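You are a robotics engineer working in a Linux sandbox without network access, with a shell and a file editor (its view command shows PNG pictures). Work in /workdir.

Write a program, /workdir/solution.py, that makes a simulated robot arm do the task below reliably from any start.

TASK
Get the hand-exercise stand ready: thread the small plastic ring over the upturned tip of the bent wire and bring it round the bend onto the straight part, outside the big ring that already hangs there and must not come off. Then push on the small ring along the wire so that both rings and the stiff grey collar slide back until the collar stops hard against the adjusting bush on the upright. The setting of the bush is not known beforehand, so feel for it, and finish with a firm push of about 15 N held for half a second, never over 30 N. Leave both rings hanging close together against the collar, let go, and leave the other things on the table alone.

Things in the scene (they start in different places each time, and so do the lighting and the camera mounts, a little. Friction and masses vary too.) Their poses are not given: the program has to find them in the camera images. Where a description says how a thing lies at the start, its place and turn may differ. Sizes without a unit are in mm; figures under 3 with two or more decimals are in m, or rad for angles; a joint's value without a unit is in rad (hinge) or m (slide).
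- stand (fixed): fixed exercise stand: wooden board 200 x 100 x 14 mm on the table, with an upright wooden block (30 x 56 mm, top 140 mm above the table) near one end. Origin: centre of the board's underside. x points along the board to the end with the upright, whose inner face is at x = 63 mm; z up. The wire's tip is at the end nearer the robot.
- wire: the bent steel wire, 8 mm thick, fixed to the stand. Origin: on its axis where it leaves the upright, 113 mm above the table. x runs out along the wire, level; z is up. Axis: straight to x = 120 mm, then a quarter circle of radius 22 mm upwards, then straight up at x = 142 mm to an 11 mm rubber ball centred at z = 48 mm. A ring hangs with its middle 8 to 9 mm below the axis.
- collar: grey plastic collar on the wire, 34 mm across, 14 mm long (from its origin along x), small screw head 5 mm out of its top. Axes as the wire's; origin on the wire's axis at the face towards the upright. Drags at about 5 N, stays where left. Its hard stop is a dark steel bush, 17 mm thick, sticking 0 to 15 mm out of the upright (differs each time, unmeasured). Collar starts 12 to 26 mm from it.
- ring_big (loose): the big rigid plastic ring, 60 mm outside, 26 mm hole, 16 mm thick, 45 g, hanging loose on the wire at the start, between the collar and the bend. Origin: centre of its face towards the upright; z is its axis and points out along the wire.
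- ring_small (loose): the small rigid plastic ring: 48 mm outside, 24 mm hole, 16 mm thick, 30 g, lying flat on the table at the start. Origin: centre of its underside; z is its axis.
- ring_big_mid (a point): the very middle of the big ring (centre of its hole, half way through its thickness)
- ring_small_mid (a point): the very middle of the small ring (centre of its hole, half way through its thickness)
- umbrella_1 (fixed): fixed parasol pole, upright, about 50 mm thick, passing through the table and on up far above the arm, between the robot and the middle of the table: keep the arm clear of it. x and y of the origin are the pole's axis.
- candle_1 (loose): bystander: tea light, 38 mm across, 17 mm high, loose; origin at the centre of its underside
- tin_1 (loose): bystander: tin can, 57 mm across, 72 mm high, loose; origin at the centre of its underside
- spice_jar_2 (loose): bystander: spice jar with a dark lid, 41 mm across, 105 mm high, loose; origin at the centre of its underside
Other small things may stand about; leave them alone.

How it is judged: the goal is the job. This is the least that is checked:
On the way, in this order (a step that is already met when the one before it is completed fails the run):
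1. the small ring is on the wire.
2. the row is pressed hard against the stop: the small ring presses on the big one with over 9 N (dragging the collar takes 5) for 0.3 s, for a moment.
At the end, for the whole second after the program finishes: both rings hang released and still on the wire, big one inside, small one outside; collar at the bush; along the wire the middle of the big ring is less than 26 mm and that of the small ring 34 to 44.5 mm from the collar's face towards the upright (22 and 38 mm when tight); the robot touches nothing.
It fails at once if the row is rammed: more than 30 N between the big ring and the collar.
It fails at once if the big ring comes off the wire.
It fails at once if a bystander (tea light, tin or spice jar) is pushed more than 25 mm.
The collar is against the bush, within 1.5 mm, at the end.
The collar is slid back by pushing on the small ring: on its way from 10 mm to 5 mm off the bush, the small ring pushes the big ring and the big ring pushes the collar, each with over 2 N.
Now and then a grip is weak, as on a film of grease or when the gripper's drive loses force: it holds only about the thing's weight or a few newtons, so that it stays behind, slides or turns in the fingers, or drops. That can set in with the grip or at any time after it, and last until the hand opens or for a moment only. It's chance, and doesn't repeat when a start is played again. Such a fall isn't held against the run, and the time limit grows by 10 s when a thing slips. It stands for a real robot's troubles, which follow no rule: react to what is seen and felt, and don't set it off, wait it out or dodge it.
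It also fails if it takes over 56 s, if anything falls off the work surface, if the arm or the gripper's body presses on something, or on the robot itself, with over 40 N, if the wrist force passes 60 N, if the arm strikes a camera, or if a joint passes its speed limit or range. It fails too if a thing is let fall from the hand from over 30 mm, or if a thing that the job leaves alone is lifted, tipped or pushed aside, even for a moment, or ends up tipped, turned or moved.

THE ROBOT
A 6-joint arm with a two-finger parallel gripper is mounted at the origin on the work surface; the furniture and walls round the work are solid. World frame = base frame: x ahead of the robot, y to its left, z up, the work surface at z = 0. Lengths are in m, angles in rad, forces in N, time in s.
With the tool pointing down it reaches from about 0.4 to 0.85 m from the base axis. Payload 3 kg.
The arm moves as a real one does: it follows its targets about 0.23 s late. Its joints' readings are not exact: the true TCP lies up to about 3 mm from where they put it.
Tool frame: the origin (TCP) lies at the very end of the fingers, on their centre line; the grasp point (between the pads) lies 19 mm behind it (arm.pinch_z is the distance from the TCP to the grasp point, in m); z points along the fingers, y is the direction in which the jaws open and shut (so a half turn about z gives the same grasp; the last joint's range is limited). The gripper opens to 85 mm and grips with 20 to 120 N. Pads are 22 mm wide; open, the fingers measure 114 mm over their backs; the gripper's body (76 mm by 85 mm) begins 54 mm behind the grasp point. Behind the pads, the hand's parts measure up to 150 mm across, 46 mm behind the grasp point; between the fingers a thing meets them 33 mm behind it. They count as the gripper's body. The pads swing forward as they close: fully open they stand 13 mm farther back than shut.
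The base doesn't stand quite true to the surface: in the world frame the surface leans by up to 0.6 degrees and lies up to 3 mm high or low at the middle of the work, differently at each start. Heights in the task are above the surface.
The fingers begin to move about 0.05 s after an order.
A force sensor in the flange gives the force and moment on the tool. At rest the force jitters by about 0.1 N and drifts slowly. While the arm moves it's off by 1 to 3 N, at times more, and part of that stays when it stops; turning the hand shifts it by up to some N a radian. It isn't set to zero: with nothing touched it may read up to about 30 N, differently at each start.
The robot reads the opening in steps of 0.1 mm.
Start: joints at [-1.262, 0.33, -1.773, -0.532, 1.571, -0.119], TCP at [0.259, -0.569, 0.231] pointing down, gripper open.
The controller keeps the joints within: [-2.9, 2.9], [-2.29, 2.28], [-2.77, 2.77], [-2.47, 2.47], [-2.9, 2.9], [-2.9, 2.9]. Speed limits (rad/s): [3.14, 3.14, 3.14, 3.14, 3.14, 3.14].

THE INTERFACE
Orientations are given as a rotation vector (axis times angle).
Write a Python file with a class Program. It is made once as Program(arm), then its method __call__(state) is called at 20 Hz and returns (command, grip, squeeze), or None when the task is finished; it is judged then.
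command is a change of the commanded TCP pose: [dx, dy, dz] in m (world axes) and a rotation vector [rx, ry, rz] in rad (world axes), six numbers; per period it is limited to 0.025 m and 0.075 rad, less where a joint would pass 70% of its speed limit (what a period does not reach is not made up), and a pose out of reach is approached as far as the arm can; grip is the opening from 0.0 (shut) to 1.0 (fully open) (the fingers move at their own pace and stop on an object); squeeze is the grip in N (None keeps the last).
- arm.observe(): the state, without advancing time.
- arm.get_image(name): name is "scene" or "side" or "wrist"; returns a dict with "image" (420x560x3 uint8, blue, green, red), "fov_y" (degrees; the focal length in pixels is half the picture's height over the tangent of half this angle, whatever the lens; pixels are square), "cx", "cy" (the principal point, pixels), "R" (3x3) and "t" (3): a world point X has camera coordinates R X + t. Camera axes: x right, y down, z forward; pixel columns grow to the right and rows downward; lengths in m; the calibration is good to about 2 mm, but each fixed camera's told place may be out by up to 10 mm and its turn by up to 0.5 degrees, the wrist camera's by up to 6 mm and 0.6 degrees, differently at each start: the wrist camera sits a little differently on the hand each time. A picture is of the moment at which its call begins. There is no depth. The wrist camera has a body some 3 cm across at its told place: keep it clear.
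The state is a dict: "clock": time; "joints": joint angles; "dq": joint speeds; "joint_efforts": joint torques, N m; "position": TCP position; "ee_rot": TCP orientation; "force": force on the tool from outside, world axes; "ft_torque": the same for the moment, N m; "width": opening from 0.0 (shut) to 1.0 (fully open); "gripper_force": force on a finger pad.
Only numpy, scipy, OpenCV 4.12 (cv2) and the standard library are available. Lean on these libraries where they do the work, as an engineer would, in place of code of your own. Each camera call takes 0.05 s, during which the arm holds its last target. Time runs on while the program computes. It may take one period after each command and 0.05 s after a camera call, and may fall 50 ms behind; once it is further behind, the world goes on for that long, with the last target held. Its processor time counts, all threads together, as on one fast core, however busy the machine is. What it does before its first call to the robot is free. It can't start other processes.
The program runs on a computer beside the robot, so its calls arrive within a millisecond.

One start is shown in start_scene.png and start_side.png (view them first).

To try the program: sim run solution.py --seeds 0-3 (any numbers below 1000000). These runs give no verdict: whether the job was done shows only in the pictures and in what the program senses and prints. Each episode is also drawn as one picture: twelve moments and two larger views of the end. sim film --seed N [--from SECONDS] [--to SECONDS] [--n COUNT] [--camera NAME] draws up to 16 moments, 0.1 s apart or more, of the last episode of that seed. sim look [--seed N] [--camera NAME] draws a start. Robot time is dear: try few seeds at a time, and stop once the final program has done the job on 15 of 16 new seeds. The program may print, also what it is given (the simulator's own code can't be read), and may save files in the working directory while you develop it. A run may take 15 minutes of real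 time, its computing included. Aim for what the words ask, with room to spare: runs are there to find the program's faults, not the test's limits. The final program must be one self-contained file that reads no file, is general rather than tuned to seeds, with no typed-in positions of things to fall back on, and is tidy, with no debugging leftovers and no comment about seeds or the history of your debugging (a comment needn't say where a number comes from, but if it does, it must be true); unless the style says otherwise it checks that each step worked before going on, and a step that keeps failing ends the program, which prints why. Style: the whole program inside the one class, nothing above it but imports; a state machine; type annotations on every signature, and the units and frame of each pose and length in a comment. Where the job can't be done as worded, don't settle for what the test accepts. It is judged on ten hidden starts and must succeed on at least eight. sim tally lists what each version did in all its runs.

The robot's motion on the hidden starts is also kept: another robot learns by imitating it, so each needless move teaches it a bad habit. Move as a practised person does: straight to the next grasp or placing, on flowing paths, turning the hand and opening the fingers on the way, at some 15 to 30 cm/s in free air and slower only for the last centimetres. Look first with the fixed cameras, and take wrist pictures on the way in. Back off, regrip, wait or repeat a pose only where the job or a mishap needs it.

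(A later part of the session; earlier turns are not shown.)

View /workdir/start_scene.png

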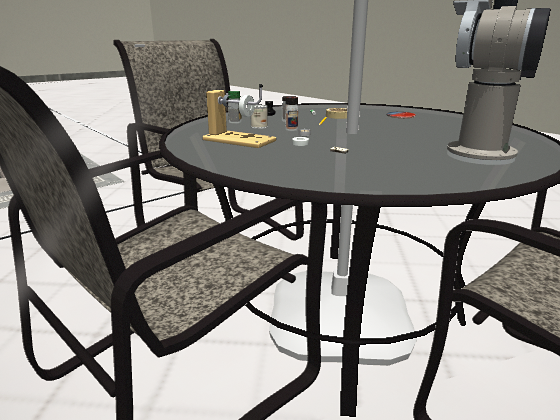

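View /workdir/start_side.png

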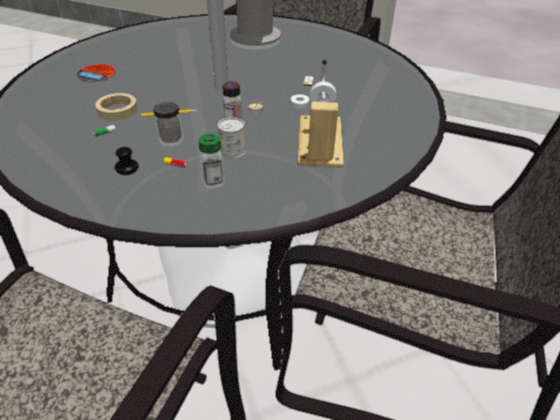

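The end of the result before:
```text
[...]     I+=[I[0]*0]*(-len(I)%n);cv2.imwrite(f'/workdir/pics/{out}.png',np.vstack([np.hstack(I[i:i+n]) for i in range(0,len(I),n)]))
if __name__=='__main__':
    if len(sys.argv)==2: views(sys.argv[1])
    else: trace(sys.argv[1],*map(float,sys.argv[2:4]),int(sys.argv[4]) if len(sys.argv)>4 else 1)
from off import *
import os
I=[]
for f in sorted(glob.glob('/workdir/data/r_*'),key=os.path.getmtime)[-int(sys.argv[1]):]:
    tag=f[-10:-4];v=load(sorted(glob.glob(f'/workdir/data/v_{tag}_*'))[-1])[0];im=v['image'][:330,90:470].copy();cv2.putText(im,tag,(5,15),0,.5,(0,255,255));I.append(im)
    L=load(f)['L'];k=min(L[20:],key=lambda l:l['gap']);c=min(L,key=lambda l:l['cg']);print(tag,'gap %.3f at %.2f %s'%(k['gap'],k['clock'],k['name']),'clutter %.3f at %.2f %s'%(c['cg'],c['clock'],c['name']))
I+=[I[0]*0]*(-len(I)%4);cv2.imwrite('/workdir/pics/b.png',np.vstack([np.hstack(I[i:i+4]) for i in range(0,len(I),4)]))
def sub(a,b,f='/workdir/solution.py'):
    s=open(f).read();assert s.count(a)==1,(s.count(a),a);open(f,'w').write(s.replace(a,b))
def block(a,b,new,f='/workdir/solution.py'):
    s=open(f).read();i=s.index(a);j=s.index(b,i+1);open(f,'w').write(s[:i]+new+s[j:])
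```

```bash
cd /workdir && sed -n 895,935p solution.py; cd dev; ls ../data/r_*; for t in 399292 547524 366602; do echo $t; python3 log.py $t 0 40 2 | grep -E "slide|press|withd" | tail -75; done
```

```text
        image = cv2.GaussianBlur(view["image"] * (self._wood(view) < 0.14)[..., None].astype(np.float32), (0, 0), 1.2)
        radius, axis = self.FACETS * self.RING_R, np.array([0.0, 0.0, -0.008])   # as it hangs, m
        eye = self._to_wire(self._eye(view)) - axis
        # Three lines must show, on a ring that may hang askew: both flanks and its outer face's arc.
        flank, spread = np.arccos(radius / np.hypot(eye[1], eye[2])), np.linspace(-1, 1, 8)
        angles = np.arctan2(eye[1], eye[2]) + np.r_[np.full(8, -flank), np.full(8, flank), 0.9 * spread]
        radial = np.c_[0 * angles, np.sin(angles), np.cos(angles)]
        lines = radius * radial + np.outer(np.r_[0.007 * spread, 0.007 * spread, np.full(8, self.RING_HALF)], [1, 0, 0])
        places = np.arange(start, end, 0.001)
        askew = np.concatenate([lines @ self._turn(2, np.linspace(-0.16, 0.16, 3)) + axis + [0, swing, 0]
                                for swing in (-0.0025, 0.0, 0.0025)])
        points = (askew + places[:, None, None, None] * [1, 0, 0]).reshape(-1, len(lines), 3)
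        pixels = self._project(view, self._from_wire(points))
        out = np.vstack([radial[:16], np.tile([1, 0, 0], (8, 1))])
        across = 4 * self._unit(self._project(view, self._from_wire(points + 0.001 * out)) - pixels)
        solid = self._sample(image, pixels - across).min(-1) > 40
        steps = solid * np.sqrt(np.abs(self._contrast(image, pixels, across)).mean(-1))
        evidence = np.cbrt(np.median(steps.reshape(len(places), -1, 3, 8), axis=-1).prod(-1)).max(1)
        self.dbg = (places[evidence.argmax()], evidence.max(), evidence[np.abs(places - places[evidence.argmax()]) > 0.012].max())
        return float(places[evidence.argmax()]) if evidence.max() > 3.5 else None

    @staticmethod
    def _wood(view: dict) -> Array:
        """How much redder than blue each pixel is: high on wood, in light and shadow alike."""
        blue, _, red = cv2.split(cv2.GaussianBlur(view["image"], (3, 3), 0).astype(np.float32))
        return (red - blue) / (red + blue + 1)

    def _sight(self, view: dict, body: str, points: Array, pixels: Array, normals: Array, spread: float) -> None:
        """Record that points of a body (its own frame, m) were seen at pixels, along the normals.

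        The spread, in pixels, is how far such a measurement is trusted.
        """
        self.sightings.append((body, view["R"], view["t"], points, normals * view["focal"] / spread,
                               np.vecdot(pixels - view["centre"], normals) / spread))

    def _seek_edges(self, image: Array, pixels: Array, normals: Array, reach: int, least: float) -> tuple[Array, Array]:
        """The steepest fall in a one-channel image along each normal, and whether it is clear."""
        offsets = np.arange(-reach, reach + 0.1, 0.25)
        lines = pixels[:, None] + offsets[:, None] * normals[:, None]
        fall = -gaussian_filter1d(self._sample(image, lines), 4.0, axis=1, order=1) * 4
        inside = ((lines > 0) & (lines < np.array(image.shape[::-1]) - 1)).all((1, 2))
../data/r_228683.pkl
../data/r_366602.pkl
../data/r_397606.pkl
../data/r_399292.pkl
../data/r_439580.pkl
../data/r_547524.pkl
../data/r_586876.pkl
../data/r_624881.pkl
399292
12.45 slide    [133.5 -17.    2.4] [-16.1   2.6   0.6] F [ 0.2 -0.3 -0.2] w 0.0 g 0 fx 122.58 [0. 0. 0.]
12.55 slide    [127.6 -16.8   2.4] [-16.2   5.3   2.6] F [-0.4  0.3  0.1] w 0.0 g 0 fx 116.69 [0. 0. 0.]
12.65 slide    [121.5 -16.3   3.2] [-15.9   7.8   3.6] F [-0.4  0.2  0.3] w 0.0 g 0 fx 110.57 [0. 0. 0.]
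12.75 slide    [115.3 -15.8   4.6] [-14.8   8.7   3.1] F [0.3 0.2 0.1] w 0.0 g 0 fx 104.32 [0. 0. 0.]
12.85 slide    [109.3 -13.9   6.2] [-13.5   6.8   1.4] F [-0.7 -0.1  0.4] w 0.0 g 0 fx 98.37 [0. 0. 0.]
12.95 slide    [104.  -11.    7.4] [-12.3   3.8   0.2] F [ 0.2 -0.4 -0.7] w 0.0 g 0 fx 93.09 [0. 0. 0.]
13.05 slide    [99.3 -8.9  7.9] [-11.1   1.8  -0.3] F [-0.9  0.1 -0.1] w 0.0 g 0 fx 88.34 [0. 0. 0.]
13.15 slide    [95.  -7.8  8.2] [-10.    0.7  -0.5] F [-0.1  0.1 -0.6] w 0.0 g 0 fx 84.04 [0. 0. 0.]
13.25 slide    [91.3 -7.   8.1] [-8.9 -0.1 -0.5] F [6.6 0.2 1.7] w -0.0 g 3 fx 80.38 [0. 0. 0.]
13.35 slide    [88.  -6.6  8.1] [-7.7 -0.5 -0.4] F [ 6.1 -1.7  1.8] w -0.0 g 3 fx 77.05 [0. 0. 0.]
13.45 slide    [85.  -6.3  8.1] [-6.5 -0.8 -0.4] F [ 6.3 -2.5  2.9] w -0.0 g 3 fx 74.08 [-0.   0.   0.1]
13.55 slide    [82.5 -6.1  8.2] [-5.3 -1.1 -0.5] F [ 6.6 -1.8  2.6] w -0.0 g 3 fx 71.59 [-0.   0.1  0.1]
13.65 slide    [80.5 -5.9  8.2] [-4.4 -1.3 -0.5] F [ 5.8 -2.5  2.8] w -0.0 g 3 fx 69.55 [-0.1  0.1  0.1]
13.75 slide    [78.8 -5.8  8.3] [-3.6 -1.5 -0.5] F [ 6.4 -2.5  2.9] w -0.0 g 3 fx 67.91 [-0.1  0.1  0.2]
13.85 slide    [77.5 -5.7  8.3] [-2.9 -1.6 -0.5] F [ 6.1 -2.5  3. ] w -0.0 g 3 fx 66.58 [-0.1  0.2  0.2]
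13.95 slide    [76.5 -5.6  8.4] [-2.4 -1.8 -0.5] F [ 6.4 -2.8  3.5] w -0.0 g 3 fx 65.54 [-0.2  0.2  0.3]
14.05 press    [75.7 -5.5  8.4] [-2.1 -2.  -0.4] F [ 6.  -2.9  2.8] w -0.0 g 3 fx 64.72 [-0.2  0.3  0.4]
14.15 press    [75.  -5.5  8.5] [-1.9 -2.1 -0.4] F [ 6.3 -2.4  2.7] w -0.0 g 3 fx 64.07 [-0.3  0.4  0.5]
14.25 press    [74.5 -5.4  8.5] [-1.8 -2.2 -0.4] F [ 6.4 -2.3  2.7] w -0.0 g 3 fx 63.55 [-0.3  0.4  0.5]
14.35 press    [74.  -5.4  8.6] [-1.8 -2.3 -0.4] F [ 6.1 -1.8  2.1] w -0.0 g 3 fx 63.08 [-0.3  0.4  0.6]
14.45 press    [73.6 -5.3  8.6] [-1.8 -2.3 -0.4] F [ 5.8 -2.1  2.8] w -0.0 g 3 fx 62.64 [-0.3  0.4  0.6]
14.55 press    [73.1 -5.3  8.6] [-1.8 -2.4 -0.4] F [ 5.3 -2.   2.8] w -0.0 g 3 fx 62.20 [-0.4  0.5  0.7]
14.65 press    [72.7 -5.3  8.7] [-1.8 -2.5 -0.3] F [ 4.8 -2.   2.9] w -0.0 g 3 fx 61.76 [-0.4  0.5  0.7]
14.75 press    [72.3 -5.2  8.7] [-1.8 -2.6 -0.3] F [ 5.1 -2.6  2.6] w -0.0 g 3 fx 61.33 [-0.4  0.5  0.8]
14.85 press    [71.8 -5.2  8.7] [-1.9 -2.7 -0.3] F [ 5.2 -2.7  2.4] w -0.0 g 3 fx 60.90 [-0.5  0.6  0.8]
14.95 press    [71.4 -5.1  8.8] [-1.9 -2.7 -0.3] F [ 5.4 -1.9  1.9] w -0.0 g 3 fx 60.47 [-0.5  0.6  0.8]
15.05 press    [71.  -5.1  8.8] [-1.9 -2.8 -0.3] F [ 5.2 -2.3  1.6] w -0.0 g 3 fx 60.04 [-0.5  0.6  0.8]
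15.15 press    [70.5 -5.1  8.8] [-1.9 -2.8 -0.4] F [ 5.8 -1.9  1.5] w -0.0 g 3 fx 59.61 [-0.5  0.6  0.8]
15.25 press    [70.1 -5.   8.8] [-1.9 -2.9 -0.4] F [ 5.9 -1.4  1.6] w -0.0 g 3 fx 59.16 [-0.5  0.6  0.8]
15.35 press    [69.7 -5.   8.8] [-1.9 -2.9 -0.4] F [ 5.8 -1.4  1.3] w -0.0 g 3 fx 58.72 [-0.5  0.6  0.8]
15.45 press    [69.2 -5.   8.9] [-1.9 -2.9 -0.4] F [ 5.9 -2.3  1.1] w -0.0 g 3 fx 58.27 [-0.5  0.6  0.8]
15.55 press    [68.8 -4.9  8.9] [-1.9 -3.  -0.4] F [ 6.3 -2.1  1.4] w -0.0 g 3 fx 57.82 [-0.5  0.6  0.8]
15.65 press    [68.3 -4.9  8.9] [-1.9 -3.  -0.4] F [ 6.2 -2.5  2.2] w -0.0 g 3 fx 57.37 [-0.5  0.6  0.9]
15.75 press    [67.9 -4.8  8.8] [-1.7 -3.2 -0.3] F [ 9.6 -3.4  3.8] w -0.0 g 5 fx 57.00 [-0.5  0.7  0.9]
15.85 press    [67.7 -4.8  8.7] [-0.8 -3.3  0.1] F [16.  -4.4  7.1] w -0.0 g 8 fx 56.79 [-0.6  0.8  1.2]
15.95 press    [67.7 -4.8  8.7] [-0.5 -3.5  0.5] F [17.  -4.4  8.1] w -0.0 g 9 fx 56.74 [-0.8  1.   1.5]
16.05 press    [67.7 -4.8  8.6] [-0.4 -3.7  0.9] F [16.7 -4.2  8.1] w -0.0 g 9 fx 56.75 [-0.9  1.1  1.9]
16.15 press    [67.7 -4.8  8.6] [-0.4 -3.9  1.3] F [16.5 -4.2  9.2] w -0.0 g 8 fx 56.78 [-1.   1.3  2.3]
16.25 press    [67.8 -4.8  8.5] [-0.5 -4.1  1.8] F [15.5 -4.2 10.3] w -0.0 g 8 fx 56.83 [-1.1  1.4  2.7]
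16.35 press    [67.9 -4.9  8.4] [-0.8 -4.3  2.5] F [13.9 -4.1 12. ] w -0.0 g 7 fx 56.92 [-1.2  1.6  3.3]
16.45 press    [68. -5.  8.] [-2.  -4.3  3.3] F [ 7.7 -2.8  7.1] w -0.0 g 4 fx 57.11 [-1.3  1.7  3.7]
16.55 press    [68.4 -5.   7.4] [-2.9 -4.2  3.9] F [-0.2 -0.2 -0.2] w -0.0 g 0 fx 57.51 [-1.3  1.7  3.7]
16.65 press    [68.2 -5.   7.3] [-3.2 -4.3  4. ] F [ 2.7 -0.1 -0.3] w -0.0 g 2 fx 57.30 [-1.3  1.7  3.7]
16.75 press    [68.  -5.2  7.3] [-2.9 -4.1  4. ] F [10.8 -0.1  2.5] w -0.0 g 5 fx 57.09 [-1.3  1.7  3.7]
16.85 press    [67.8 -5.4  7.3] [-2.  -3.9  4.1] F [16.9  1.   3.9] w -0.0 g 9 fx 56.87 [-1.3  1.7  3.8]
16.95 press    [67.8 -5.4  7.3] [-1.7 -3.9  4.2] F [17.5  0.9  4.5] w -0.0 g 9 fx 56.86 [-1.3  1.7  3.9]
17.05 press    [67.7 -5.4  7.7] [-1.4 -3.8  3.8] F [18.1  0.4  1.9] w -0.0 g 9 fx 56.76 [-1.3  1.6  3.9]
17.15 press    [67.6 -5.4  8.1] [-1.2 -3.8  3.4] F [18.7 -0.1  1.1] w -0.0 g 9 fx 56.68 [-1.3  1.6  3.9]
17.25 press    [67.6 -5.4  8.3] [-0.9 -3.8  3.2] F [19.  -0.9  0.8] w -0.0 g 10 fx 56.62 [-1.3  1.6  3.9]
17.35 press    [67.5 -5.4  8.5] [-0.6 -3.8  3. ] F [20.  -1.2  0.9] w -0.0 g 10 fx 56.58 [-1.3  1.6  3.9]
17.45 press    [67.5 -5.4  8.7] [-0.4 -3.8  2.8] F [20.3 -1.5  0.5] w -0.0 g 10 fx 56.52 [-1.3  1.6  3.9]
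17.55 press    [67.4 -5.4  8.9] [-0.2 -3.8  2.6] F [20.7 -1.9  0.4] w -0.0 g 11 fx 56.49 [-1.3  1.6  3.9]
17.65 press    [67.4 -5.4  9.1] [-0.  -3.8  2.4] F [21.2 -2.3  0.7] w -0.0 g 11 fx 56.45 [-1.3  1.6  3.9]
17.75 press    [67.4 -5.4  9.3] [ 0.2 -3.8  2.2] F [21.4 -2.5  0.9] w -0.0 g 11 fx 56.42 [-1.3  1.7  3.9]
17.85 press    [67.3 -5.4  9.4] [ 0.3 -3.8  2.1] F [22.2 -2.6  0.1] w -0.0 g 11 fx 56.38 [-1.3  1.7  3.9]
17.95 press    [67.3 -5.4  9.6] [ 0.5 -3.9  1.9] F [22.3 -2.7  0.3] w -0.0 g 11 fx 56.34 [-1.3  1.7  3.9]
18.05 press    [67.3 -5.4  9.7] [ 0.7 -3.9  1.8] F [22.9 -2.5  0.3] w -0.0 g 12 fx 56.32 [-1.3  1.7  3.9]
18.15 press    [67.2 -5.4  9.8] [ 0.8 -3.9  1.7] F [23.  -2.7  0.5] w -0.0 g 12 fx 56.28 [-1.3  1.7  3.9]
18.25 press    [67.2 -5.4 10. ] [ 1.  -3.9  1.5] F [23.5 -2.6  0.1] w -0.0 g 12 fx 56.25 [-1.3  1.7  3.9]
18.35 press    [67.3 -5.4 10. ] [ 1.  -3.9  1.5] F [20.6 -2.3 -0.6] w -0.0 g 10 fx 56.33 [-1.3  1.7  3.9]
18.45 press    [67.5 -5.4 10. ] [ 0.5 -3.9  1.6] F [16.4 -2.1 -1.1] w -0.0 g 8 fx 56.51 [-1.3  1.7  3.9]
18.55 press    [67.5 -5.4 10. ] [ 0.4 -3.9  1.5] F [15.7 -2.1 -1.2] w -0.0 g 8 fx 56.52 [-1.3  1.7  3.9]
18.65 press    [67.4 -5.4 10. ] [ 0.6 -3.9  1.5] F [16.3 -2.  -0.8] w -0.0 g 8 fx 56.51 [-1.3  1.7  3.9]
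18.75 press    [67.5 -5.4 10. ] [ 0.6 -3.9  1.5] F [16.1 -2.4 -0.8] w -0.0 g 8 fx 56.52 [-1.3  1.7  3.9]
18.85 press    [67.5 -5.4 10. ] [ 0.7 -3.9  1.5] F [16.1 -2.  -0.9] w -0.0 g 8 fx 56.52 [-1.3  1.7  3.9]
18.95 press    [67.5 -5.4 10. ] [ 0.8 -3.9  1.5] F [16.3 -2.1 -0.9] w -0.0 g 8 fx 56.51 [-1.3  1.7  3.9]
19.05 withdraw [67.5 -5.4 10. ] [ 3.4 -4.   1.7] F [16.1 -2.1 -0.9] w -0.0 g 8 fx 56.52 [-1.3  1.7  3.9]
19.15 withdraw [67.7 -5.4  9.9] [ 7.5 -4.9  3.3] F [10.6 -1.5 -1.6] w -0.0 g 6 fx 56.73 [-1.3  1.7  3.9]
19.25 withdraw [69.1 -5.5 10.4] [ 8.6 -8.4  8.6] F [-0.4  0.4 -0.9] w 0.0 g 0 fx 58.20 [-1.3  1.7  3.9]
19.35 withdraw [72.1 -7.3 12.5] [  6.2 -13.5  17.4] F [-0.2  0.7 -0.6] w 0.0 g 0 fx 61.20 [-1.3  1.7  3.9]
19.45 withdraw [ 73.9 -10.9  18.7] [  5.4 -17.7  23.8] F [-1.5  0.6 -0.3] w 0.0 g 0 fx 62.96 [-1.3  1.7  3.9]
19.55 withdraw [ 75.7 -16.8  26.7] [  4.6 -17.   23.9] F [-0.4  0.9 -0.7] w 0.0 g 0 fx 64.77 [-1.3  1.7  3.9]
19.65 withdraw [ 76.9 -23.5  36.5] [  3.8 -12.1  17.2] F [-1.1  0.  -1.4] w 0.0 g 0 fx 65.99 [-1.3  1.7  3.9]
19.75 withdraw [ 78.3 -29.3  44.8] [ 2.4 -6.4  9. ] F [-1.5  0.3 -0.4] w 0.0 g 0 fx 67.34 [-1.3  1.7  3.9]
19.85 withdraw [ 79.6 -32.7  50. ] [ 1.1 -3.   3.8] F [ 0.1  0.9 -0.5] w 0.0 g 0 fx 68.64 [-1.3  1.7  3.9]
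547524
11.65 slide    [165.4 -17.2  -4.6] [-3.  -0.1  3.8] F [0. 0. 0.] w 0.0 g 0 fx 154.43 [0. 0. 0.]
11.75 slide    [165.6 -17.1  -3.4] [-8.5 -0.2  2.5] F [ 0.2 -0.1  0.2] w 0.0 g 0 fx 154.65 [0. 0. 0.]
11.85 slide    [164.  -16.9  -2.2] [-12.9  -0.4   1.4] F [0.2 0.  0.5] w 0.0 g 0 fx 153.04 [0. 0. 0.]
11.95 slide    [160.1 -16.9  -1. ] [-15.   -0.4   0.2] F [ 0.2  0.1 -0.5] w 0.0 g 0 fx 149.12 [0. 0. 0.]
12.05 slide    [154.3 -16.9   1.6] [-15.2  -0.4  -2.4] F [ 0.3  0.1 -0.7] w 0.0 g 0 fx 143.40 [0. 0. 0.]
12.15 slide    [148.1 -16.9   3.4] [-15.   -0.4  -4.3] F [-0.2 -0.2 -0.1] w 0.0 g 0 fx 137.22 [0. 0. 0.]
12.25 slide    [142.6 -17.    2.5] [-15.5  -0.3  -3.3] F [-0.3 -0.   0. ] w 0.0 g 0 fx 131.70 [0. 0. 0.]
12.35 slide    [137.  -17.    1.4] [-15.9   0.6  -1.5] F [-0.3 -0.4 -0.3] w 0.0 g 0 fx 126.05 [0. 0. 0.]
12.45 slide    [131.2 -17.    0.7] [-16.1   3.4   1.4] F [ 0.1 -0.1 -0.4] w 0.0 g 0 fx 120.25 [0. 0. 0.]
12.55 slide    [125.2 -17.    0.8] [-16.1   6.1   3.6] F [ 0.5 -0.5  0. ] w 0.0 g 0 fx 114.31 [0. 0. 0.]
12.65 slide    [119.1 -16.9   2. ] [-15.6   8.6   4.5] F [0.4 0.4 0.7] w 0.0 g 0 fx 108.15 [0. 0. 0.]
12.75 slide    [112.9 -16.2   3.8] [-14.4   8.2   2.9] F [ 0.4 -0.5  0.7] w 0.0 g 0 fx 102.00 [0. 0. 0.]
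12.85 slide    [107.3 -13.2   5.6] [-13.1   5.2   1.1] F [ 0.2 -0.   0.2] w 0.0 g 0 fx 96.38 [0. 0. 0.]
12.95 slide    [102.2 -10.6   6.7] [-11.9   2.6   0. ] F [0.2 0.1 0.6] w 0.0 g 0 fx 91.28 [0. 0. 0.]
13.05 slide    [97.6 -9.1  7.1] [-10.7   1.1  -0.4] F [0.3 0.1 0.2] w 0.0 g 0 fx 86.69 [0. 0. 0.]
13.15 slide    [93.5 -8.2  7.3] [-9.6  0.3 -0.6] F [ 0.3 -0.  -0.2] w 0.0 g 0 fx 82.55 [0. 0. 0.]
13.25 slide    [89.8 -7.8  7.4] [-8.3 -0.2 -0.7] F [-0.7  0.8 -0.1] w 0.0 g 0 fx 78.84 [0. 0. 0.]
13.35 slide    [86.5 -7.6  7.4] [-7.  -0.4 -0.7] F [-0.1  0.3 -0.3] w 0.0 g 0 fx 75.58 [0. 0. 0.]
13.45 slide    [83.7 -7.5  7.4] [-5.7 -0.5 -0.7] F [0.2 0.9 0.3] w 0.0 g 0 fx 72.81 [0. 0. 0.]
13.55 slide    [81.5 -7.5  7.5] [-4.7 -0.5 -0.8] F [0.4 0.2 0.6] w 0.0 g 0 fx 70.52 [0. 0. 0.]
13.65 slide    [79.6 -7.4  7.4] [-3.8 -0.6 -0.8] F [-0.2  0.6  0.3] w 0.0 g 0 fx 68.67 [0. 0. 0.]
13.75 slide    [78.4 -7.3  7.2] [-3.4 -0.7 -0.5] F [ 5.3 -0.1  1.5] w 0.0 g 3 fx 67.44 [0. 0. 0.]
13.85 slide    [77.2 -7.2  7.2] [-2.8 -0.8 -0.5] F [ 5.  -0.1  1.6] w 0.0 g 3 fx 66.22 [0. 0. 0.]
13.95 slide    [76.2 -7.2  7.2] [-2.3 -0.8 -0.5] F [5.4 0.2 0.5] w 0.0 g 3 fx 65.24 [0. 0. 0.]
14.05 press    [75.4 -7.2  7.2] [-2.  -0.8 -0.5] F [5.3 0.3 0.8] w 0.0 g 3 fx 64.46 [0. 0. 0.]
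14.15 press    [74.8 -7.2  7.2] [-1.8 -0.8 -0.5] F [5.5 0.4 1.4] w 0.0 g 3 fx 63.83 [0. 0. 0.]
14.25 press    [74.2 -7.2  7.2] [-1.7 -0.8 -0.5] F [ 4.9 -0.1  2. ] w 0.0 g 3 fx 63.29 [0. 0. 0.]
14.35 press    [73.7 -7.2  7.2] [-1.7 -0.8 -0.5] F [ 4.6 -0.7  2.1] w 0.0 g 3 fx 62.81 [0. 0. 0.]
14.45 press    [73.3 -7.2  7.2] [-1.7 -0.8 -0.6] F [ 4.9 -0.5  1.9] w 0.0 g 3 fx 62.34 [0. 0. 0.]
14.55 press    [72.8 -7.1  7.2] [-1.7 -0.9 -0.6] F [ 5.3 -0.8  1.5] w 0.0 g 3 fx 61.89 [0. 0. 0.]
14.65 press    [72.4 -7.1  7.2] [-1.7 -0.9 -0.6] F [ 4.3 -0.7  1.6] w 0.0 g 3 fx 61.44 [0. 0. 0.]
14.75 press    [71.9 -7.1  7.3] [-1.7 -0.9 -0.6] F [ 4.8 -0.5  1.6] w 0.0 g 3 fx 60.98 [0. 0. 0.]
14.85 press    [71.5 -7.1  7.3] [-1.7 -0.9 -0.6] F [ 5.  -0.1  1.5] w 0.0 g 3 fx 60.52 [0. 0. 0.]
14.95 press    [71.  -7.1  7.3] [-1.7 -0.9 -0.6] F [6.2 0.3 1.2] w 0.0 g 3 fx 60.08 [0. 0. 0.]
15.05 press    [70.6 -7.1  7.3] [-1.7 -0.9 -0.6] F [5.4 0.4 0.9] w 0.0 g 3 fx 59.63 [0. 0. 0.]
15.15 press    [70.1 -7.1  7.3] [-1.7 -0.9 -0.6] F [5.5 0.4 0.7] w 0.0 g 3 fx 59.17 [0. 0. 0.]
15.25 press    [69.7 -7.1  7.3] [-1.7 -0.9 -0.6] F [ 5.9 -0.1  1.3] w 0.0 g 3 fx 58.72 [0. 0. 0.]
15.35 press    [69.2 -7.1  7.3] [-1.7 -0.9 -0.6] F [ 5.6 -0.5  1.9] w 0.0 g 3 fx 58.28 [0. 0. 0.]
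15.45 press    [68.7 -7.1  7.3] [-1.6 -0.9 -0.6] F [ 6.  -0.9  1.8] w 0.0 g 3 fx 57.82 [0. 0. 0.]
15.55 press    [68.3 -7.   7.3] [-1.7 -1.  -0.6] F [ 5.8 -0.9  1.8] w 0.0 g 3 fx 57.38 [0. 0. 0.]
15.65 press    [67.9 -7.   7.3] [-1.7 -1.  -0.6] F [ 5.8 -0.8  1.6] w 0.0 g 3 fx 56.93 [0. 0. 0.]
15.75 press    [67.4 -7.   7.3] [-1.7 -1.  -0.6] F [ 6.  -0.4  1.6] w 0.0 g 3 fx 56.48 [0. 0. 0.]
15.85 press    [67.  -7.   7.3] [-1.7 -1.  -0.6] F [ 6.  -0.8  1.5] w 0.0 g 3 fx 56.03 [0. 0. 0.]
15.95 press    [66.5 -7.   7.3] [-1.6 -1.  -0.6] F [ 7.8 -0.5  2.2] w -0.0 g 4 fx 55.59 [0. 0. 0.]
16.05 press    [66.3 -7.   7.2] [-0.3 -1.1 -0.2] F [17.5 -3.   7.6] w 0.0 g 9 fx 55.37 [-0.1  0.1  0.2]
16.15 press    [66.3 -7.   7.1] [ 0.2 -1.2  0.2] F [20.4 -3.2  9.3] w 0.0 g 10 fx 55.32 [-0.1  0.2  0.6]
16.25 press    [66.3 -7.   7.1] [ 0.4 -1.3  0.7] F [20.6 -2.9  9.3] w 0.0 g 10 fx 55.32 [-0.2  0.3  1.1]
16.35 press    [66.2 -7.   7.1] [ 0.5 -1.5  1.1] F [20.6 -3.3  9. ] w 0.0 g 10 fx 55.31 [-0.3  0.4  1.5]
16.45 press    [66.2 -7.   7.1] [ 0.7 -1.6  1.4] F [20.6 -2.8  9.1] w 0.0 g 10 fx 55.31 [-0.4  0.5  1.9]
16.55 press    [66.2 -7.   7.1] [ 0.8 -1.7  1.9] F [20.7 -3.   9.1] w 0.0 g 10 fx 55.31 [-0.4  0.6  2.3]
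16.65 press    [66.4 -7.1  6.9] [-0.2 -1.8  2.5] F [12.6 -1.8  9. ] w 0.0 g 6 fx 55.44 [-0.5  0.7  2.7]
16.75 press    [66.5 -7.1  6.6] [-1.3 -1.8  3. ] F [ 6.9 -0.9  5.7] w -0.0 g 3 fx 55.57 [-0.5  0.8  2.9]
16.85 press    [66.9 -7.1  6. ] [-2.1 -1.8  3.7] F [0.3 0.3 0.6] w -0.0 g 0 fx 55.94 [-0.5  0.8  2.9]
16.95 press    [67.2 -7.1  5.4] [-2.9 -1.8  4.2] F [ 0.2  0.1 -0.1] w -0.0 g 0 fx 56.30 [-0.5  0.8  2.9]
17.05 press    [66.7 -7.1  6.8] [-2.8 -1.8  2.9] F [ 1.2 -0.7 -1. ] w -0.0 g 1 fx 55.74 [-0.5  0.8  2.9]
17.15 press    [66.4 -7.3  7.2] [-2.4 -1.6  2.5] F [11.  -0.7 -1.2] w -0.0 g 5 fx 55.46 [-0.5  0.8  2.9]
17.25 press    [66.3 -7.3  7.1] [-1.7 -1.6  2.5] F [16.2 -2.  -0.7] w -0.0 g 8 fx 55.32 [-0.5  0.8  2.9]
17.35 press    [66.2 -7.3  7.1] [-1.5 -1.6  2.5] F [16.7 -1.8 -0.4] w -0.0 g 8 fx 55.31 [-0.5  0.8  2.9]
17.45 press    [66.2 -7.3  7.1] [-1.4 -1.6  2.5] F [17.1 -1.9 -0.3] w -0.0 g 8 fx 55.31 [-0.5  0.8  2.9]
17.55 press    [66.2 -7.3  7.1] [-1.3 -1.6  2.5] F [16.7 -1.8 -0.3] w -0.0 g 8 fx 55.31 [-0.5  0.8  2.9]
17.65 press    [66.2 -7.3  7.1] [-1.2 -1.6  2.5] F [16.7 -1.7 -0.3] w -0.0 g 8 fx 55.31 [-0.5  0.8  2.9]
17.75 press    [66.3 -7.3  7.1] [-1.2 -1.6  2.6] F [16.6 -1.5 -0.4] w -0.0 g 8 fx 55.32 [-0.5  0.8  2.9]
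17.85 withdraw [66.2 -7.3  7.1] [-0.3 -1.7  2.5] F [16.6 -1.6 -0.2] w -0.0 g 8 fx 55.31 [-0.5  0.8  2.9]
17.95 withdraw [66.2 -7.3  7.1] [ 3.7 -2.1  3.1] F [16.7 -1.6 -1.1] w -0.0 g 8 fx 55.31 [-0.5  0.8  2.9]
18.05 withdraw [66.  -7.3  8.3] [ 8.  -4.4  4.8] F [23.3 -4.  -2.1] w -0.0 g 12 fx 55.05 [-0.5  0.8  2.9]
18.15 withdraw [67.2 -7.5  9.9] [  7.7 -10.7  11.2] F [-1.2  0.1  0.1] w 0.0 g 0 fx 56.28 [-0.5  0.8  2.9]
18.25 withdraw [70.  -7.6 13.1] [  5.7 -19.9  19.4] F [-0.4  1.3 -0.7] w 0.0 g 0 fx 59.07 [-0.5  0.8  2.9]
18.35 withdraw [ 71.5 -12.4  20.4] [  5.3 -23.1  22. ] F [-0.3  0.5 -0.6] w 0.0 g 0 fx 60.53 [-0.5  0.8  2.9]
18.45 withdraw [ 73.3 -20.3  28.2] [  4.2 -19.3  19.4] F [-1.   0.1 -0.7] w 0.0 g 0 fx 62.33 [-0.5  0.8  2.9]
18.55 withdraw [ 74.5 -27.9  36.8] [  3.1 -12.4  11.6] F [-0.5  1.2 -0.3] w 0.0 g 0 fx 63.61 [-0.5  0.8  2.9]
18.65 withdraw [ 75.9 -33.7  42.8] [ 1.7 -6.6  5.6] F [-0.6  0.6  0.2] w 0.0 g 0 fx 65.01 [-0.5  0.8  2.9]
366602
13.00 slide    [164.1 -14.2  -1.4] [-3.1 -3.1  2.7] F [-0.3 -0.1 -1.1] w 0.0 g 0 fx 153.21 [0. 0. 0.]
13.15 slide    [163.  -16.    1.6] [-5.7 -1.3 -0.3] F [ 0.1  0.3 -0.1] w 0.0 g 0 fx 152.09 [0. 0. 0.]
13.25 slide    [161.6 -16.6   2.7] [-10.2  -0.7  -1.5] F [ 0.3 -0.4 -0.3] w 0.0 g 0 fx 150.64 [0. 0. 0.]
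13.35 slide    [157.9 -17.2   5.2] [-12.6  -0.1  -3.9] F [ 0.4 -0.2  0.7] w 0.0 g 0 fx 147.01 [0. 0. 0.]
13.45 slide    [153.7 -18.1   4.8] [-14.4   0.8  -3.6] F [-0.   0.1  0.6] w 0.0 g 0 fx 142.79 [0. 0. 0.]
13.55 slide    [148.8 -19.    3.8] [-15.5   1.7  -2.5] F [ 0.3 -0.1 -0. ] w 0.0 g 0 fx 137.89 [0. 0. 0.]
13.65 slide    [143.4 -20.1   3. ] [-16.1   2.8  -1.7] F [0.3 0.6 0.1] w 0.0 g 0 fx 132.51 [0. 0. 0.]
13.75 slide    [137.7 -19.9   2.4] [-16.3   3.5  -0.7] F [-0.1  0.2 -0.1] w 0.0 g 0 fx 126.74 [0. 0. 0.]
13.85 slide    [131.7 -19.    2.2] [-16.4   5.6   1.5] F [ 0.  -0.1  0.2] w 0.0 g 0 fx 120.76 [0. 0. 0.]
13.95 slide    [125.7 -17.5   2.4] [-16.4   7.1   3.2] F [-0.5 -0.8 -0.6] w 0.0 g 0 fx 114.75 [0. 0. 0.]
14.05 slide    [119.6 -15.1   3.5] [-15.9   7.6   3.9] F [-0.9  0.7 -0.3] w 0.0 g 0 fx 108.71 [0. 0. 0.]
14.15 slide    [113.6 -12.1   5.1] [-14.9   5.    2.5] F [ 0.5 -0.2 -0.6] w 0.0 g 0 fx 102.68 [0. 0. 0.]
14.25 slide    [107.9  -9.5   6.6] [-13.5   2.4   1. ] F [ 0.4  0.5 -0.1] w 0.0 g 0 fx 96.93 [0. 0. 0.]
14.35 slide    [102.6  -8.    7.5] [-12.1   0.9   0.1] F [-0.7 -0.1  0.1] w 0.0 g 0 fx 91.66 [0. 0. 0.]
14.45 slide    [97.8 -7.3  7.9] [-10.8   0.2  -0.3] F [ 0.3 -0.1  0.6] w 0.0 g 0 fx 86.92 [0. 0. 0.]
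14.55 slide    [93.6 -7.   8.1] [-9.6 -0.1 -0.4] F [ 0.  -0.5  0.3] w 0.0 g 0 fx 82.68 [0. 0. 0.]
14.65 slide    [90.2 -6.8  7.7] [-8.6 -0.3 -0.1] F [6.1 0.7 1.6] w 0.0 g 3 fx 79.28 [0. 0. 0.]
14.75 slide    [86.9 -6.8  7.7] [-7.3 -0.4 -0.1] F [ 5.6 -0.1  1.4] w 0.0 g 3 fx 76.02 [0. 0. 0.]
14.85 slide    [84.1 -6.7  7.8] [-6.1 -0.4 -0.1] F [6.  0.7 0.7] w 0.0 g 3 fx 73.20 [0. 0. 0.]
14.95 slide    [81.8 -6.7  7.8] [-5.  -0.4 -0.1] F [4.9 0.2 1. ] w 0.0 g 3 fx 70.86 [0. 0. 0.]
15.05 slide    [79.9 -6.7  7.8] [-4.1 -0.4 -0.1] F [5.7 0.8 1.1] w 0.0 g 3 fx 68.96 [0. 0. 0.]
15.15 slide    [78.4 -6.7  7.8] [-3.3 -0.4 -0.2] F [5.2 0.5 1.3] w 0.0 g 3 fx 67.43 [0. 0. 0.]
15.25 slide    [77.1 -6.7  7.8] [-2.7 -0.4 -0.2] F [ 5.9 -0.4  1.4] w 0.0 g 3 fx 66.19 [0. 0. 0.]
15.35 slide    [76.1 -6.7  7.8] [-2.3 -0.4 -0.2] F [5.2 0.  1. ] w 0.0 g 3 fx 65.21 [0. 0. 0.]
15.45 press    [75.4 -6.7  7.8] [-1.9 -0.4 -0.2] F [5.8 0.4 0.9] w 0.0 g 3 fx 64.42 [0. 0. 0.]
15.55 press    [74.7 -6.7  7.8] [-1.8 -0.4 -0.2] F [ 5.7 -0.3  0.3] w 0.0 g 3 fx 63.79 [0. 0. 0.]
15.65 press    [74.2 -6.8  7.8] [-1.7 -0.4 -0.2] F [5.4 0.  0.3] w 0.0 g 3 fx 63.25 [0. 0. 0.]
15.75 press    [73.7 -6.7  7.8] [-1.6 -0.4 -0.2] F [5.2 0.3 0.1] w 0.0 g 3 fx 62.76 [0. 0. 0.]
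15.85 press    [73.2 -6.7  7.8] [-1.6 -0.4 -0.2] F [5.1 0.5 0.6] w 0.0 g 3 fx 62.29 [0. 0. 0.]
15.95 press    [72.8 -6.8  7.8] [-1.6 -0.4 -0.2] F [4.9 0.5 1. ] w 0.0 g 3 fx 61.84 [0. 0. 0.]
16.05 press    [72.3 -6.8  7.8] [-1.6 -0.4 -0.2] F [5.2 0.4 0.9] w 0.0 g 3 fx 61.38 [0. 0. 0.]
16.15 press    [71.9 -6.8  7.8] [-1.6 -0.4 -0.2] F [5.4 0.3 0.8] w 0.0 g 3 fx 60.93 [0. 0. 0.]
16.25 press    [71.4 -6.7  7.8] [-1.6 -0.4 -0.2] F [4.7 0.6 1. ] w 0.0 g 3 fx 60.48 [0. 0. 0.]
16.35 press    [71.  -6.7  7.8] [-1.6 -0.4 -0.2] F [ 4.8 -0.2  1.1] w 0.0 g 3 fx 60.03 [0. 0. 0.]
16.45 press    [70.5 -6.8  7.8] [-1.6 -0.4 -0.2] F [4.7 0.5 1.3] w 0.0 g 3 fx 59.58 [0. 0. 0.]
16.55 press    [70.1 -6.8  7.8] [-1.6 -0.4 -0.2] F [4.4 0.3 1.4] w 0.0 g 3 fx 59.13 [0. 0. 0.]
16.65 press    [69.6 -6.7  7.8] [-1.6 -0.4 -0.2] F [4.5 0.4 1.5] w 0.0 g 3 fx 58.68 [0. 0. 0.]
16.75 press    [69.2 -6.8  7.8] [-1.6 -0.4 -0.2] F [5.5 0.1 1.4] w 0.0 g 3 fx 58.23 [0. 0. 0.]
16.85 press    [68.7 -6.8  7.8] [-1.6 -0.4 -0.2] F [4.9 0.7 1.6] w 0.0 g 3 fx 57.78 [0. 0. 0.]
16.95 press    [68.3 -6.7  7.8] [-1.6 -0.4 -0.2] F [4.8 0.5 1.1] w 0.0 g 3 fx 57.33 [0. 0. 0.]
17.05 press    [67.8 -6.8  7.8] [-1.6 -0.4 -0.2] F [5.  0.7 1.2] w 0.0 g 3 fx 56.88 [0. 0. 0.]
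17.15 press    [67.4 -6.8  7.8] [-1.6 -0.4 -0.2] F [5.  0.5 1.2] w 0.0 g 3 fx 56.43 [0. 0. 0.]
17.25 press    [66.9 -6.8  7.8] [-1.6 -0.4 -0.2] F [6.1 0.6 0.9] w 0.0 g 3 fx 55.98 [0. 0. 0.]
17.35 press    [66.5 -6.7  7.8] [-1.6 -0.4 -0.2] F [6.2 1.  0.6] w 0.0 g 3 fx 55.53 [0. 0. 0.]
17.45 press    [66.  -6.8  7.8] [-1.6 -0.4 -0.2] F [5.8 0.8 1.2] w 0.0 g 3 fx 55.07 [0. 0. 0.]
17.55 press    [65.8 -6.7  7.6] [-1.1 -0.4  0.1] F [11.9  0.9  3.5] w 0.0 g 6 fx 54.86 [ 0. -0.  0.]
17.65 press    [65.7 -6.7  7.4] [-0.2 -0.4  0.4] F [17.8  0.9  6.8] w 0.0 g 9 fx 54.72 [ 0.  -0.   0.3]
17.75 press    [65.6 -6.7  7.4] [ 0.  -0.3  0.7] F [18.5  0.8  7.3] w 0.0 g 9 fx 54.72 [ 0.  -0.1  0.5]
17.85 press    [65.7 -6.7  7.4] [ 0.1 -0.3  1. ] F [18.5  0.7  6.9] w 0.0 g 9 fx 54.72 [ 0.  -0.1  0.8]
17.95 press    [65.6 -6.7  7.4] [ 0.3 -0.3  1.3] F [18.4  0.7  7.2] w 0.0 g 9 fx 54.72 [ 0.1 -0.1  1.1]
18.05 press    [65.6 -6.7  7.4] [ 0.4 -0.2  1.6] F [18.4  1.   7.1] w 0.0 g 9 fx 54.72 [ 0.1 -0.1  1.4]
18.15 press    [65.6 -6.7  7.4] [ 0.5 -0.2  1.8] F [18.3  0.8  7.2] w 0.0 g 9 fx 54.72 [ 0.1 -0.2  1.7]
18.25 press    [65.6 -6.7  7.4] [ 0.6 -0.2  2.1] F [18.3  0.8  7.3] w 0.0 g 9 fx 54.72 [ 0.1 -0.2  1.9]
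18.35 press    [65.8 -6.7  7.2] [-0.5 -0.2  2.5] F [10.6  0.6  5.7] w 0.0 g 5 fx 54.90 [ 0.1 -0.2  2.1]
18.45 press    [65.9 -6.7  7.1] [-1.3 -0.2  2.8] F [7.4 0.3 3.6] w -0.0 g 3 fx 54.99 [ 0.1 -0.2  2.2]
18.55 press    [66.1 -6.7  6.9] [-2.  -0.2  3. ] F [2.7 0.3 1.6] w -0.0 g 1 fx 55.16 [ 0.1 -0.2  2.2]
18.65 press    [66.2 -6.7  6.7] [-2.5 -0.2  3.1] F [-0.4 -0.2  0. ] w -0.0 g 0 fx 55.26 [ 0.1 -0.2  2.2]
18.75 press    [65.9 -6.7  6.9] [-2.5 -0.2  2.9] F [8.7 0.2 0.9] w -0.0 g 5 fx 54.96 [ 0.1 -0.2  2.2]
18.85 press    [65.8 -6.8  7. ] [-1.8 -0.1  2.9] F [14.2  0.   1.7] w -0.0 g 7 fx 54.82 [ 0.1 -0.2  2.2]
18.95 press    [65.7 -6.9  7. ] [-1.6  0.   2.9] F [15.9  0.3  1.4] w -0.0 g 8 fx 54.76 [ 0.1 -0.2  2.2]
19.05 press    [65.7 -6.9  7. ] [-1.5  0.   2.9] F [15.8  0.3  1.4] w -0.0 g 8 fx 54.78 [ 0.1 -0.2  2.2]
19.15 press    [65.7 -6.9  7. ] [-1.5  0.   2.9] F [15.9  0.3  1.7] w -0.0 g 8 fx 54.77 [ 0.1 -0.2  2.2]
19.25 press    [65.7 -6.9  7. ] [-1.5  0.   2.9] F [15.6  0.3  1.5] w -0.0 g 8 fx 54.77 [ 0.1 -0.2  2.2]
19.35 press    [65.7 -6.9  7. ] [-1.4  0.   2.9] F [15.8  0.3  1.4] w -0.0 g 8 fx 54.77 [ 0.1 -0.2  2.2]
19.45 press    [65.7 -6.9  7. ] [-1.3  0.   2.9] F [16.1  0.1  1.5] w -0.0 g 8 fx 54.77 [ 0.1 -0.2  2.2]
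19.55 withdraw [65.7 -6.9  7. ] [ 1.4 -0.1  3.1] F [15.6  0.2  1.5] w -0.0 g 8 fx 54.77 [ 0.1 -0.2  2.2]
19.65 withdraw [65.7 -6.9  7. ] [ 5.6 -1.   4.5] F [15.9  0.2  1.5] w -0.0 g 8 fx 54.77 [ 0.1 -0.2  2.2]
19.75 withdraw [65.6 -7.   8.3] [ 8.3 -4.6  9. ] F [17.8 -2.5 -1.7] w -0.0 g 9 fx 54.63 [ 0.1 -0.2  2.2]
19.85 withdraw [66.6 -6.7 11.3] [  7.8 -11.7  16.8] F [-0.2 -0.5 -0.9] w 0.0 g 0 fx 55.70 [ 0.1 -0.2  2.2]
19.95 withdraw [68.7 -6.5 16.7] [  6.8 -19.9  24.1] F [-1.2  1.3 -0.3] w 0.0 g 0 fx 57.73 [ 0.1 -0.2  2.2]
20.05 withdraw [ 72.1 -10.9  23.3] [  4.4 -20.5  25.7] F [-0.1 -0.  -0.4] w 0.0 g 0 fx 61.15 [ 0.1 -0.2  2.2]
20.15 withdraw [ 76.2 -16.6  30.4] [  0.7 -16.6  21.6] F [-0.3 -0.7  0.2] w 0.0 g 0 fx 65.23 [ 0.1 -0.2  2.2]
20.25 withdraw [ 77.2 -22.   39.2] [ -0.3 -11.3  13. ] F [ 0.8 -0.8 -0.1] w 0.0 g 0 fx 66.24 [ 0.1 -0.2  2.2]
20.35 withdraw [ 77.4 -26.2  45.5] [-0.6 -7.1  6.6] F [ 0.5 -0.1  0.7] w 0.0 g 0 fx 66.51 [ 0.1 -0.2  2.2]
20.45 withdraw [ 77.4 -29.2  49.2] [-0.5 -4.1  2.9] F [ 0.6 -0.1  0.1] w 0.0 g 0 fx 66.44 [ 0.1 -0.2  2.2]
```

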